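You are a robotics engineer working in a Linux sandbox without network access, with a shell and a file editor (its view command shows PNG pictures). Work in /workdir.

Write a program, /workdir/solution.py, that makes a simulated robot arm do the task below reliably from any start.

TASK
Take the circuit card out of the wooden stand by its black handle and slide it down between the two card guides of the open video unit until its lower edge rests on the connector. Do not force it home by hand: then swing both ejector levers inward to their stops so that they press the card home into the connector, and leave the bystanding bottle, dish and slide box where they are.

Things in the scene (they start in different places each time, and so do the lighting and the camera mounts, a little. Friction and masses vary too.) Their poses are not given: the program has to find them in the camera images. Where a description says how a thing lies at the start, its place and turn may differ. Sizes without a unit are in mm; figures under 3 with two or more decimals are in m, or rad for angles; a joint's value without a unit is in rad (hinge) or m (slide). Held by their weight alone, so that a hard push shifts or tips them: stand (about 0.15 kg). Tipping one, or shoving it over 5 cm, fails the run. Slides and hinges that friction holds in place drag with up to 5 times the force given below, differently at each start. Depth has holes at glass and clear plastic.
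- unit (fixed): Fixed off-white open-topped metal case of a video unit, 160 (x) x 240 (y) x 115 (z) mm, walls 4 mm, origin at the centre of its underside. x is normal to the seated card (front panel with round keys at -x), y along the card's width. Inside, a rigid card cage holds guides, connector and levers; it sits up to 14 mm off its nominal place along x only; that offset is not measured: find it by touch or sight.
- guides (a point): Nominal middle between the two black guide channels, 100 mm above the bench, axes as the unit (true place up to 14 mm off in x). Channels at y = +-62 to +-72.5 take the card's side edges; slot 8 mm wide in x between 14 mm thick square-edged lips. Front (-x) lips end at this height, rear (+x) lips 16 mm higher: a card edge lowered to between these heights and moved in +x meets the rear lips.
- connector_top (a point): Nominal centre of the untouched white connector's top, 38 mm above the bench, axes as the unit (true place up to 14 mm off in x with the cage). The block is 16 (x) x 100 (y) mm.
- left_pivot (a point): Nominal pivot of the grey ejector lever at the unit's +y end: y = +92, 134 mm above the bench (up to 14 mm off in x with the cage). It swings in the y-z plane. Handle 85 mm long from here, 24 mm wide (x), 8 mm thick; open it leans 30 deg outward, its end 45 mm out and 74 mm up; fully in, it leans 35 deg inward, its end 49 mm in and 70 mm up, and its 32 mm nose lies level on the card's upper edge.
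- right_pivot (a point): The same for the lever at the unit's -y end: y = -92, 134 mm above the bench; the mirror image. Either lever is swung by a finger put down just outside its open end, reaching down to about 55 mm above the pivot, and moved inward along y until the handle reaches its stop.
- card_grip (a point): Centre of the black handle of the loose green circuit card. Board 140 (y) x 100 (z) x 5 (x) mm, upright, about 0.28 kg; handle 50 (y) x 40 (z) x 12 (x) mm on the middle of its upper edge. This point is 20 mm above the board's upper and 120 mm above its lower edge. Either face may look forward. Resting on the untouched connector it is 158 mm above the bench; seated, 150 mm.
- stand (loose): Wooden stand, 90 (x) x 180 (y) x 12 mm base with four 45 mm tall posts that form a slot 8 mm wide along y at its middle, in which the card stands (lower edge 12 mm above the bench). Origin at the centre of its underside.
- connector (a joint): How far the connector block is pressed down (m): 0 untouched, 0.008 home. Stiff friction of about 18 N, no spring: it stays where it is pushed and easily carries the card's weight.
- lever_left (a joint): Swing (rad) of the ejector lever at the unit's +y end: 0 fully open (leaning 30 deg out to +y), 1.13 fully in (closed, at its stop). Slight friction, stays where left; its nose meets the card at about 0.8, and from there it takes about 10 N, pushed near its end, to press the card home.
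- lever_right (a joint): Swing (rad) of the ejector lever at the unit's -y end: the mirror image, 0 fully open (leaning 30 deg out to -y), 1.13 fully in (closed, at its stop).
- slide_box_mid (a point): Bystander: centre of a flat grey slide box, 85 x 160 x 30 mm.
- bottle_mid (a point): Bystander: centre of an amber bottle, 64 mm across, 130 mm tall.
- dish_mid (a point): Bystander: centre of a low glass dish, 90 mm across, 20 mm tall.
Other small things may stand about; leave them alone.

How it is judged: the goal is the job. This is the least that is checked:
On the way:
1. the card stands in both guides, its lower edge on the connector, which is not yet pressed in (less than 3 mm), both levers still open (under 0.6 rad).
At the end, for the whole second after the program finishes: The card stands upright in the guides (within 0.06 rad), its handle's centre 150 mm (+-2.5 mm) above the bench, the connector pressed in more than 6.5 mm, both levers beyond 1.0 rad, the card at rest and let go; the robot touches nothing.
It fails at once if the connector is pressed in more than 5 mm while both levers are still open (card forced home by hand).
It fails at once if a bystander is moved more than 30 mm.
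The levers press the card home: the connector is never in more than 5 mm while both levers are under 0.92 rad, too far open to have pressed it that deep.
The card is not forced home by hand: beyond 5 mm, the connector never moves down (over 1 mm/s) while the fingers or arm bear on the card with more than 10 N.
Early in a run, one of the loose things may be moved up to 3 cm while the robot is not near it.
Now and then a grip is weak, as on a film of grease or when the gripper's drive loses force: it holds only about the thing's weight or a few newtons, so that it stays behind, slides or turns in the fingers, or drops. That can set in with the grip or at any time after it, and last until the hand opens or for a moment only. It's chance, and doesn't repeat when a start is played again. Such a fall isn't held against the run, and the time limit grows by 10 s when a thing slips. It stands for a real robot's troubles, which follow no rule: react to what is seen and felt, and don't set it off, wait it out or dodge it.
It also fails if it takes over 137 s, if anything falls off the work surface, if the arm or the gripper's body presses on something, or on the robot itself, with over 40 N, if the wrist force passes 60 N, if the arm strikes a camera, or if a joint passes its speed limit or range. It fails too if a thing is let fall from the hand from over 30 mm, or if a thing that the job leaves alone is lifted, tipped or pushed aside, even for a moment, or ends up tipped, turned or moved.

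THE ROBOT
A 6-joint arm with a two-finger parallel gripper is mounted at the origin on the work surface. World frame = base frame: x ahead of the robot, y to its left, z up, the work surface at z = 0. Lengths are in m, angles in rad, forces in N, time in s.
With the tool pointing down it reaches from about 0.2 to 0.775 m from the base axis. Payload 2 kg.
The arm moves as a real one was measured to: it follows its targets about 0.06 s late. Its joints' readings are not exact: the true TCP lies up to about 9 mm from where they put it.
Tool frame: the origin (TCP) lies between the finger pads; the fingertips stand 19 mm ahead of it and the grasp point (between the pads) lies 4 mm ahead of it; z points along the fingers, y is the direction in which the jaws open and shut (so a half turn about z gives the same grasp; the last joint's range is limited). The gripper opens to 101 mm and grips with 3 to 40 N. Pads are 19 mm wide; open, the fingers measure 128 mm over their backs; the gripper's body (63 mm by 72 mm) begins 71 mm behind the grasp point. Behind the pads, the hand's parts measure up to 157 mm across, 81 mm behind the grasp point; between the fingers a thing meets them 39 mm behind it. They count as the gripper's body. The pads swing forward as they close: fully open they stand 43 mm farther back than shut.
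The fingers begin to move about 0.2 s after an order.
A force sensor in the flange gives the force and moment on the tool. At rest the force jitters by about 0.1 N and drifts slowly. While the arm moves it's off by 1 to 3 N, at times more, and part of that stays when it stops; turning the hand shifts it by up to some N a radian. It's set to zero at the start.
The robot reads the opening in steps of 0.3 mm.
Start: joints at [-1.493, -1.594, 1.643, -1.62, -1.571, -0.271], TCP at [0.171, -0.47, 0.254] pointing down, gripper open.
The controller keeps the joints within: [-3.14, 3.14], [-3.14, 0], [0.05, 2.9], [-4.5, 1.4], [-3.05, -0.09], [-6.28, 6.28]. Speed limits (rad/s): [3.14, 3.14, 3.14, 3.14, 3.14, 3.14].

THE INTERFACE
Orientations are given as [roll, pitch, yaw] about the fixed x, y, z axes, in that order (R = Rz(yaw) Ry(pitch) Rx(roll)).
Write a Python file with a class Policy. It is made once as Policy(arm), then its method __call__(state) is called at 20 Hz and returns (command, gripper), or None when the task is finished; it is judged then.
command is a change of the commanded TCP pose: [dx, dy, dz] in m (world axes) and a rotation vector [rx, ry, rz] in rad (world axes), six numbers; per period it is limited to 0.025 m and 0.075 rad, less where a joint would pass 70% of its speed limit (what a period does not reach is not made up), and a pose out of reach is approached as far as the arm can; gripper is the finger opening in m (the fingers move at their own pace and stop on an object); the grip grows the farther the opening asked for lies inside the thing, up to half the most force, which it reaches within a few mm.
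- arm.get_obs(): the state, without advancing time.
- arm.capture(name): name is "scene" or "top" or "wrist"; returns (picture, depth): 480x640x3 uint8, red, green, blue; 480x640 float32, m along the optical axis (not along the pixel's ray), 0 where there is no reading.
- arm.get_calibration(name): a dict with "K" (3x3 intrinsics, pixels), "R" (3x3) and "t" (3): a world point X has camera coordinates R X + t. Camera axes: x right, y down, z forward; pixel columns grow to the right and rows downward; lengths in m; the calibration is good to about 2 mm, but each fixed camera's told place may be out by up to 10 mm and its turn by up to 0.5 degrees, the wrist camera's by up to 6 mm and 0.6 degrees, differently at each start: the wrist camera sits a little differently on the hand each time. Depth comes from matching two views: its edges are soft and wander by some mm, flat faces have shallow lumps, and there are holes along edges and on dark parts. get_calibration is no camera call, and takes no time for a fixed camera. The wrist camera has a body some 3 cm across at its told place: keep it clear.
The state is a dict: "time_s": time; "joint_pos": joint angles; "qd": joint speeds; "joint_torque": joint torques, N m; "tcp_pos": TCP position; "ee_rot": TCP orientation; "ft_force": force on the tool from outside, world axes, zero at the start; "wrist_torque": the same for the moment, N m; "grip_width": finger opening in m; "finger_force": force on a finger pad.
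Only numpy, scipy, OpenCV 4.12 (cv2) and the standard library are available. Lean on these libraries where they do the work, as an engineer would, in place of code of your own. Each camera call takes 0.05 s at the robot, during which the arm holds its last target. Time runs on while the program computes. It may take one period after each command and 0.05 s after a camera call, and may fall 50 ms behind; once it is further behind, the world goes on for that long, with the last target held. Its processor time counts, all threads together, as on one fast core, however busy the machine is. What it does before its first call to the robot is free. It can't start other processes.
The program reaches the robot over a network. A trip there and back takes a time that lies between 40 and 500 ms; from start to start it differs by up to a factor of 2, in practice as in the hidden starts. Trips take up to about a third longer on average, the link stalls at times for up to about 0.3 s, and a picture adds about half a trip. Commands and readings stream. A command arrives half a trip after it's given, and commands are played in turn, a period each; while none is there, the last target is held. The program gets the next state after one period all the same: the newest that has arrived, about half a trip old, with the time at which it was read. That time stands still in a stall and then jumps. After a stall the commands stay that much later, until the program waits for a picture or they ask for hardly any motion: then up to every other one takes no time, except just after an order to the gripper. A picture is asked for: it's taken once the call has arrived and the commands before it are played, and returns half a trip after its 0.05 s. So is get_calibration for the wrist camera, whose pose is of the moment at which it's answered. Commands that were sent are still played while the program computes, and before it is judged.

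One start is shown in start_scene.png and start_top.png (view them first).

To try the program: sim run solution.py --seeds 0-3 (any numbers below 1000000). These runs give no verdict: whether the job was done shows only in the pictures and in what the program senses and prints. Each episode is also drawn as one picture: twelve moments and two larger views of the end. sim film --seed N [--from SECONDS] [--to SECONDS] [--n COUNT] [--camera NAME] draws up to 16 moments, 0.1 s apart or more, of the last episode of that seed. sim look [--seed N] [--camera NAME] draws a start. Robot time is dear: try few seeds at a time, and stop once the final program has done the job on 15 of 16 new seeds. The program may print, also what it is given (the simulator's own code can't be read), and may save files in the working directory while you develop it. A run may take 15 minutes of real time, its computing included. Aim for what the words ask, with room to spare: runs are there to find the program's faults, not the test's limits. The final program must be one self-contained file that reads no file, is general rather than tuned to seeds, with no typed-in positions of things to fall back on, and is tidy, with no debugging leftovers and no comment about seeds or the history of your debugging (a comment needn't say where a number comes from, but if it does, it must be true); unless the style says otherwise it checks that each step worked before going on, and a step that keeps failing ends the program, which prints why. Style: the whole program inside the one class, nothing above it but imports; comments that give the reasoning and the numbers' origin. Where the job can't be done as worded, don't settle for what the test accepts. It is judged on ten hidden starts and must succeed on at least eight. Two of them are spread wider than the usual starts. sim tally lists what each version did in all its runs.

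```bash
cd /workdir; ls -la; sim --help; nproc; python3 -V
```

View /workdir/start_scene.png

View /workdir/start_top.png

```text
total 740
drwxr-xr-x  3 agent agent   4096 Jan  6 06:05 .
drwxr-xr-x 23 root  root    4096 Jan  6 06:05 ..
drwxr-xr-x  2 agent agent   4096 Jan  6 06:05 pics
-rw-r--r--  1 agent agent 362921 Jan  1  1970 start_scene.png
-rw-r--r--  1 agent agent 380888 Jan  1  1970 start_top.png
usage: sim [-h] {run,look,film,tally} ...

positional arguments:
  {run,look,film,tally}

options:
  -h, --help            show this help message and exit
4
Python 3.13.15
```

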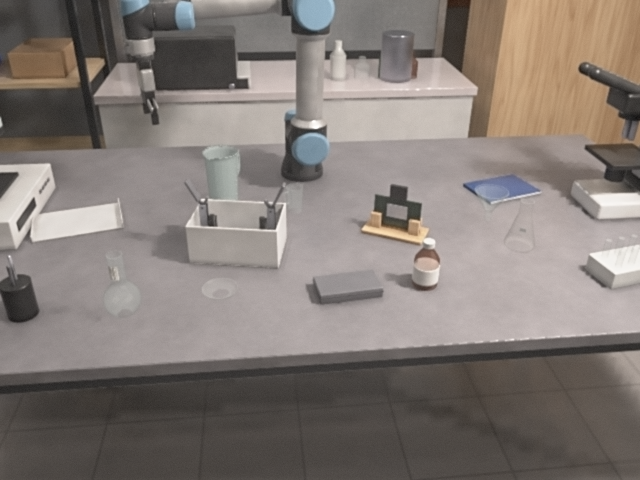

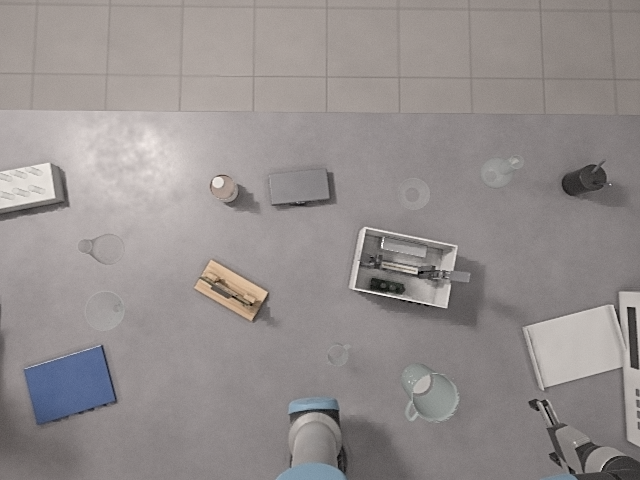

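```bash
cd /workdir; for c in run look film tally; do sim $c --help; done; ls pics; python3 -c "import numpy,scipy,cv2;print(numpy.__version__,scipy.__version__,cv2.__version__)"; python3 -c "import matplotlib"
```

```text
usage: sim run [-h] [--seeds SEEDS] [--film] program

positional arguments:
  program

options:
  -h, --help     show this help message and exit
  --seeds SEEDS
  --film
usage: sim look [-h] [--seed SEED] [--camera CAMERA]

options:
  -h, --help       show this help message and exit
  --seed SEED
  --camera CAMERA
usage: sim film [-h] [--seed SEED] [--from START] [--to STOP] [--n N]
                [--camera CAMERA]

options:
  -h, --help       show this help message and exit
  --seed SEED
  --from START
  --to STOP
  --n N
  --camera CAMERA
usage: sim tally [-h] [program]

positional arguments:
  program

options:
  -h, --help  show this help message and exit
2.3.5 1.16.1 4.12.0
Traceback (most recent call last):
  File "<string>", line 1, in <module>
    import matplotlib
ModuleNotFoundError: No module named 'matplotlib'
```

```bash
cd /workdir; for s in 0 1 2 3 4 5; do sim look --seed $s --camera top; done; sim look --seed 0 --camera wrist;  sim look --seed 0 --camera scene; ls pics
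```

```text
picture: /workdir/pics/look_1.png
picture: /workdir/pics/look_2.png
picture: /workdir/pics/look_3.png
picture: /workdir/pics/look_4.png
picture: /workdir/pics/look_5.png
picture: /workdir/pics/look_6.png
picture: /workdir/pics/look_7.png
picture: /workdir/pics/look_8.png
look_1.png
look_2.png
look_3.png
look_4.png
look_5.png
look_6.png
look_7.png
look_8.png
```

```bash
cd /workdir; python3 -c "
import cv2,numpy as np
im=[cv2.imread(f'pics/look_{i}.png') for i in range(1,9)]
print([i.shape for i in im])
im=[cv2.resize(i,(640,480)) for i in im]
cv2.imwrite('m.png',np.vstack([np.hstack(im[i:i+2]) for i in range(0,8,2)]))"
```

View /workdir/m.png

```text
[(480, 640, 3), (480, 640, 3), (480, 640, 3), (480, 640, 3), (480, 640, 3), (480, 640, 3), (480, 640, 3), (480, 640, 3)]
```

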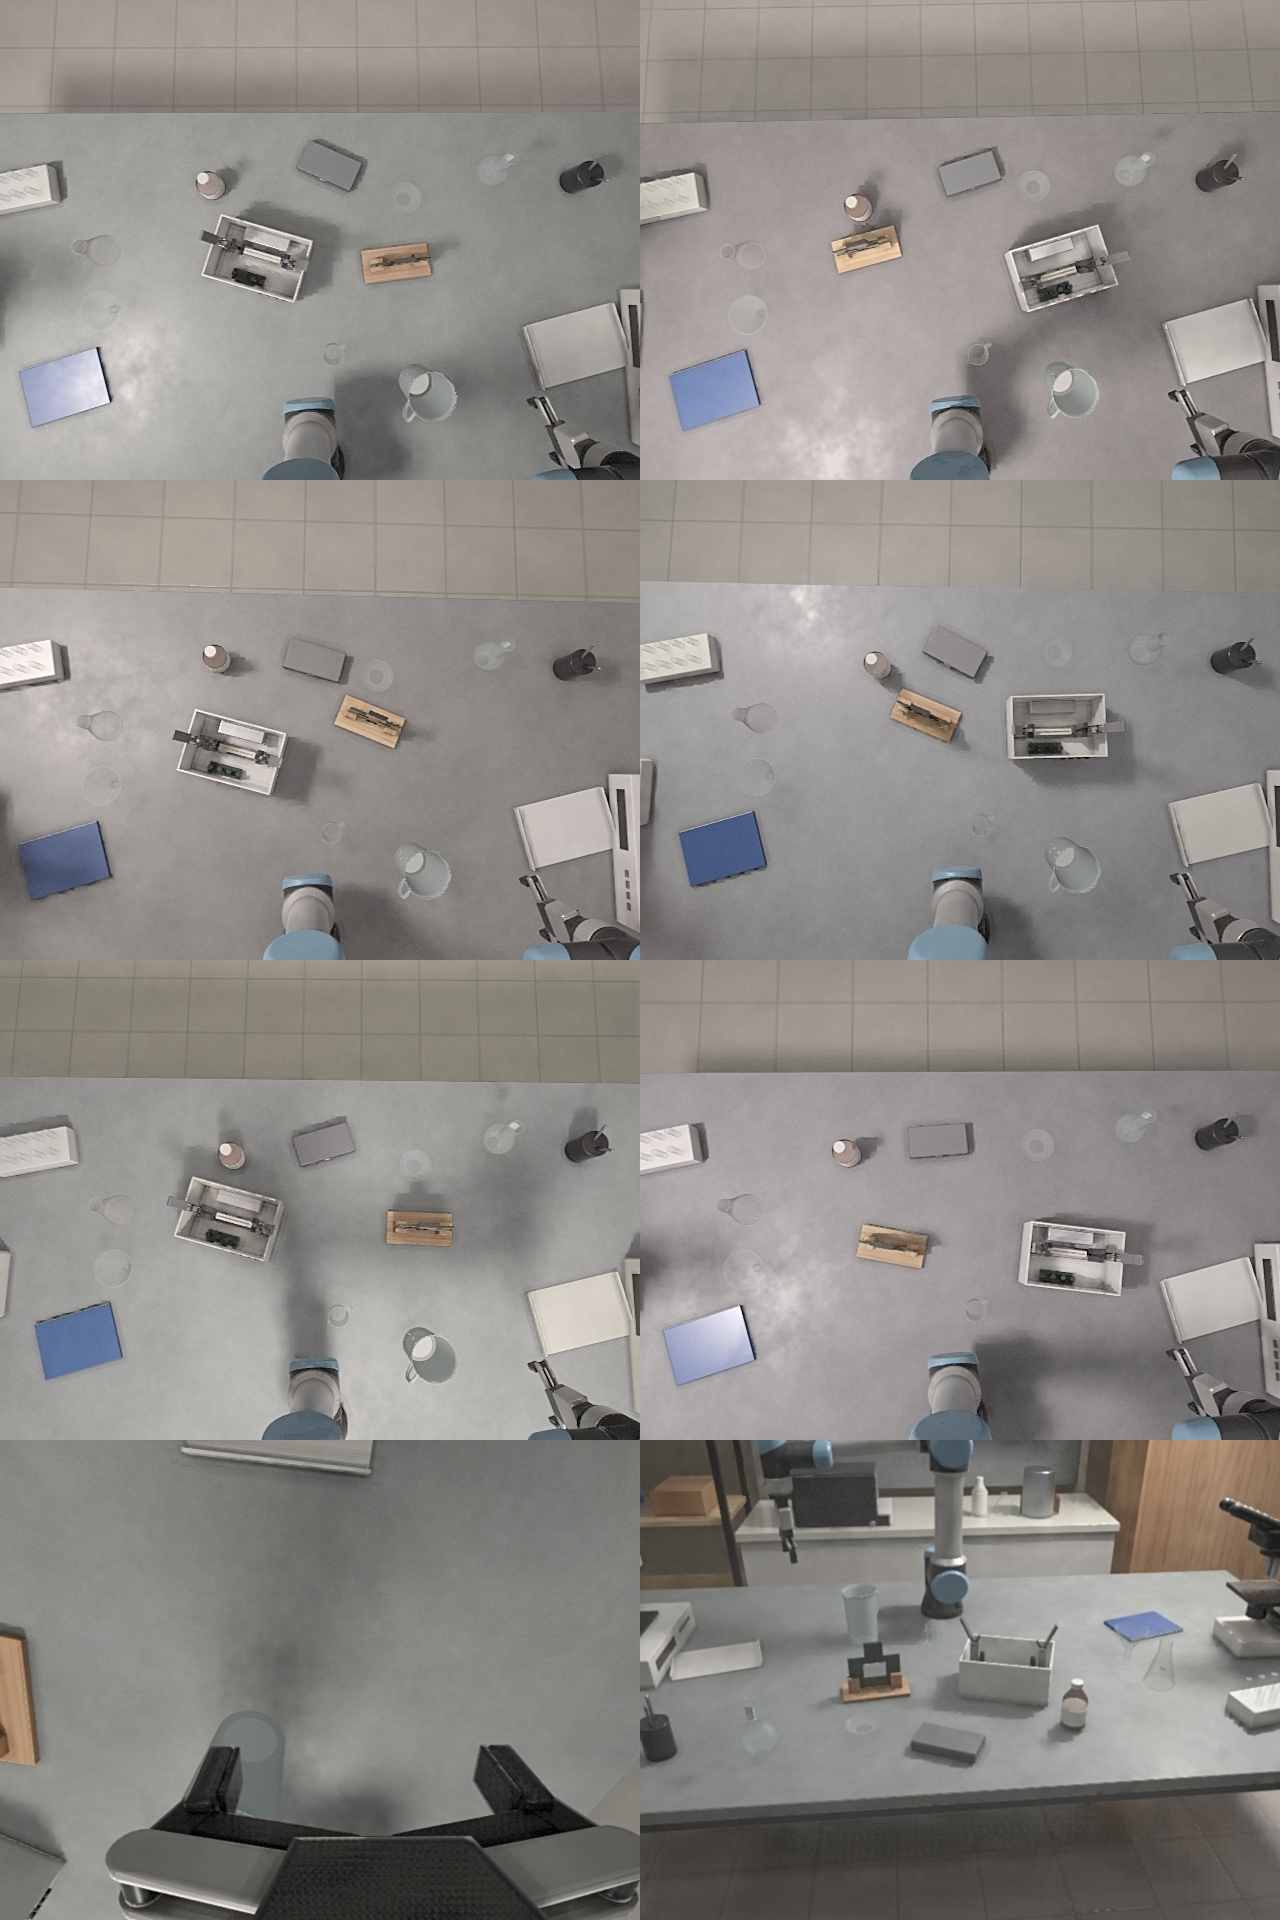

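```bash
cd /workdir; mkdir -p d; cat > p0.py <<'E'
import numpy as np, pickle, time, os
class Policy:
    def __init__(s, arm):
        s.arm=arm
    def __call__(s, st):
        a=s.arm; out={'st':st}
        print(st)
        for n in ['top','scene','wrist']:
            t=a.get_obs()['time_s']
            out[n]=a.capture(n)+(a.get_calibration(n),)
            print(n,out[n][2],t,a.get_obs()['time_s'])
        k=len([f for f in os.listdir('/workdir/d') if f.startswith('s')])
        pickle.dump(out,open(f'/workdir/d/s{time.time_ns()}.pkl','wb'))
        return None
E
time sim run p0.py --seeds 0-1; ls d pics
```

```text
seed 0: ran (3.91 s)
  peaks (forces smoothed over 0.04 s; joint_speed as a share of its limit): {'wrist_N': 0.02, 'joint_speed': 0.0}
  printed:
    {'time_s': 0.0, 'joint_pos': array([-1.493316, -1.5939  ,  1.643424, -1.6203  , -1.5708  , -0.271332]), 'qd': array([ 0.00160034, -0.00108988, -0.00301132, -0.00123585, -0.0026169 ,
           -0.00023616]), 'joint_torque': array([ 1.39282515e-02, -2.15658823e+01, -2.24748184e+01, -2.39072681e+00,
           -1.72889903e-03,  6.74667840e-03]), 'tcp_pos': array([ 0.17088138, -0.46987778,  0.25398207]), 'ee_rot': array([-3.14159074e+00,  2.05676080e-05, -1.22198400e+00]), 'ft_force': array([0., 0., 0.]), 'wrist_torque': array([-3.41937220e-05, -4.81116592e-04,  2.91032430e-04]), 'finger_force': 0.0, 'grip_width': 0.100737}
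    top {'K': array([[450.13400388,   0.        , 316.15584626],
           [  0.        , 450.13400388, 234.35598474],
           [  0.        ,   0.        ,   1.        ]]), 'R': array([[-0.01018213, -0.99994678,  0.00165976],
           [-0.99392725,  0.00993893, -0.10958944],
           [ 0.10956711, -0.00276553, -0.99397555]]), 't': array([0.00247656, 0.6050431 , 1.17912165])} 0.0 0.5083
    scene {'K': array([[602.10587312,   0.        , 321.47464275],
           [  0.        , 602.10587312, 230.60934518],
           [  0.        ,   0.        ,   1.        ]]), 'R': array([[ 0.10403663,  0.99453762,  0.00844386],
           [ 0.49471299, -0.04438209, -0.8679224 ],
           [-0.86280672,  0.09447301, -0.49662805]]), 't': array([-0.07676523, -0.1955983 ,  2.14041415])} 0.5083 1.2667
    wrist {'K': array([[362.8233626 ,   0.        , 317.04095836],
           [  0.        , 362.8233626 , 239.48229985],
           [  0.        ,   0.        ,   1.        ]]), 'R': array([[-9.40028789e-01, -3.41095085e-01, -1.37353222e-04],
           [-3.10710568e-01,  8.56125389e-01,  4.12926460e-01],
           [-1.40729594e-01,  3.88205437e-01, -9.10764360e-01]]), 't': array([0.01590457, 0.37253487, 0.61762001])} 1.2667 2.3833
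seed 1: ran (2.96 s)
  peaks (forces smoothed over 0.04 s; joint_speed as a share of its limit): {'wrist_N': 0.02, 'joint_speed': 0.0}
  printed:
    {'time_s': 0.0, 'joint_pos': array([-1.493292, -1.593888,  1.6434  , -1.620312, -1.5708  , -0.271296]), 'qd': array([-5.20417540e-04,  4.05103414e-04, -2.55900161e-03, -8.71151321e-05,
            3.28448968e-03,  2.43974137e-03]), 'joint_torque': array([ 1.75884190e-02, -2.15880153e+01, -2.24664646e+01, -2.38822022e+00,
            1.69224999e-02,  1.57130877e-02]), 'tcp_pos': array([ 0.17089365, -0.46988652,  0.25398929]), 'ee_rot': array([ 3.14158813e+00, -2.55450898e-06, -1.22199600e+00]), 'ft_force': array([0., 0., 0.]), 'wrist_torque': array([0.00557641, 0.0037174 , 0.00210125]), 'finger_force': 0.0, 'grip_width': 0.100737}
    top {'K': array([[450.13400388,   0.        , 316.15584626],
           [  0.        , 450.13400388, 234.35598474],
           [  0.        ,   0.        ,   1.        ]]), 'R': array([[-0.02025573, -0.99978415, -0.004622  ],
           [-0.9927788 ,  0.02066009, -0.11816692],
           [ 0.11823691,  0.00219507, -0.99298299]]), 't': array([0.02638633, 0.59389927, 1.19493977])} 0.0 0.3083
    scene {'K': array([[602.10587312,   0.        , 321.47464275],
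           [  0.        , 602.10587312, 230.60934518],
           [  0.        ,   0.        ,   1.        ]]), 'R': array([[ 0.12040883,  0.99268571,  0.00876287],
           [ 0.48095629, -0.05061158, -0.87528254],
           [-0.86843697,  0.10960631, -0.48353252]]), 't': array([-0.08715061, -0.20209958,  2.12882774])} 0.3083 0.8083
    wrist {'K': array([[362.8233626 ,   0.        , 317.04095836],
           [  0.        , 362.8233626 , 239.48229985],
           [  0.        ,   0.        ,   1.        ]]), 'R': array([[-9.40028671e-01, -3.41095411e-01, -1.37483458e-04],
           [-3.10710911e-01,  8.56125253e-01,  4.12926484e-01],
           [-1.40729626e-01,  3.88205451e-01, -9.10764349e-01]]), 't': array([0.01590347, 0.37253559, 0.61761667])} 0.8083 1.5333
2 run
d:
s1799215666618203130.pkl
s1799215668123193082.pkl

pics:
look_1.png
look_2.png
look_3.png
look_4.png
look_5.png
look_6.png
look_7.png
look_8.png

real	0m13.761s
user	0m0.055s
sys	0m0.023s
```

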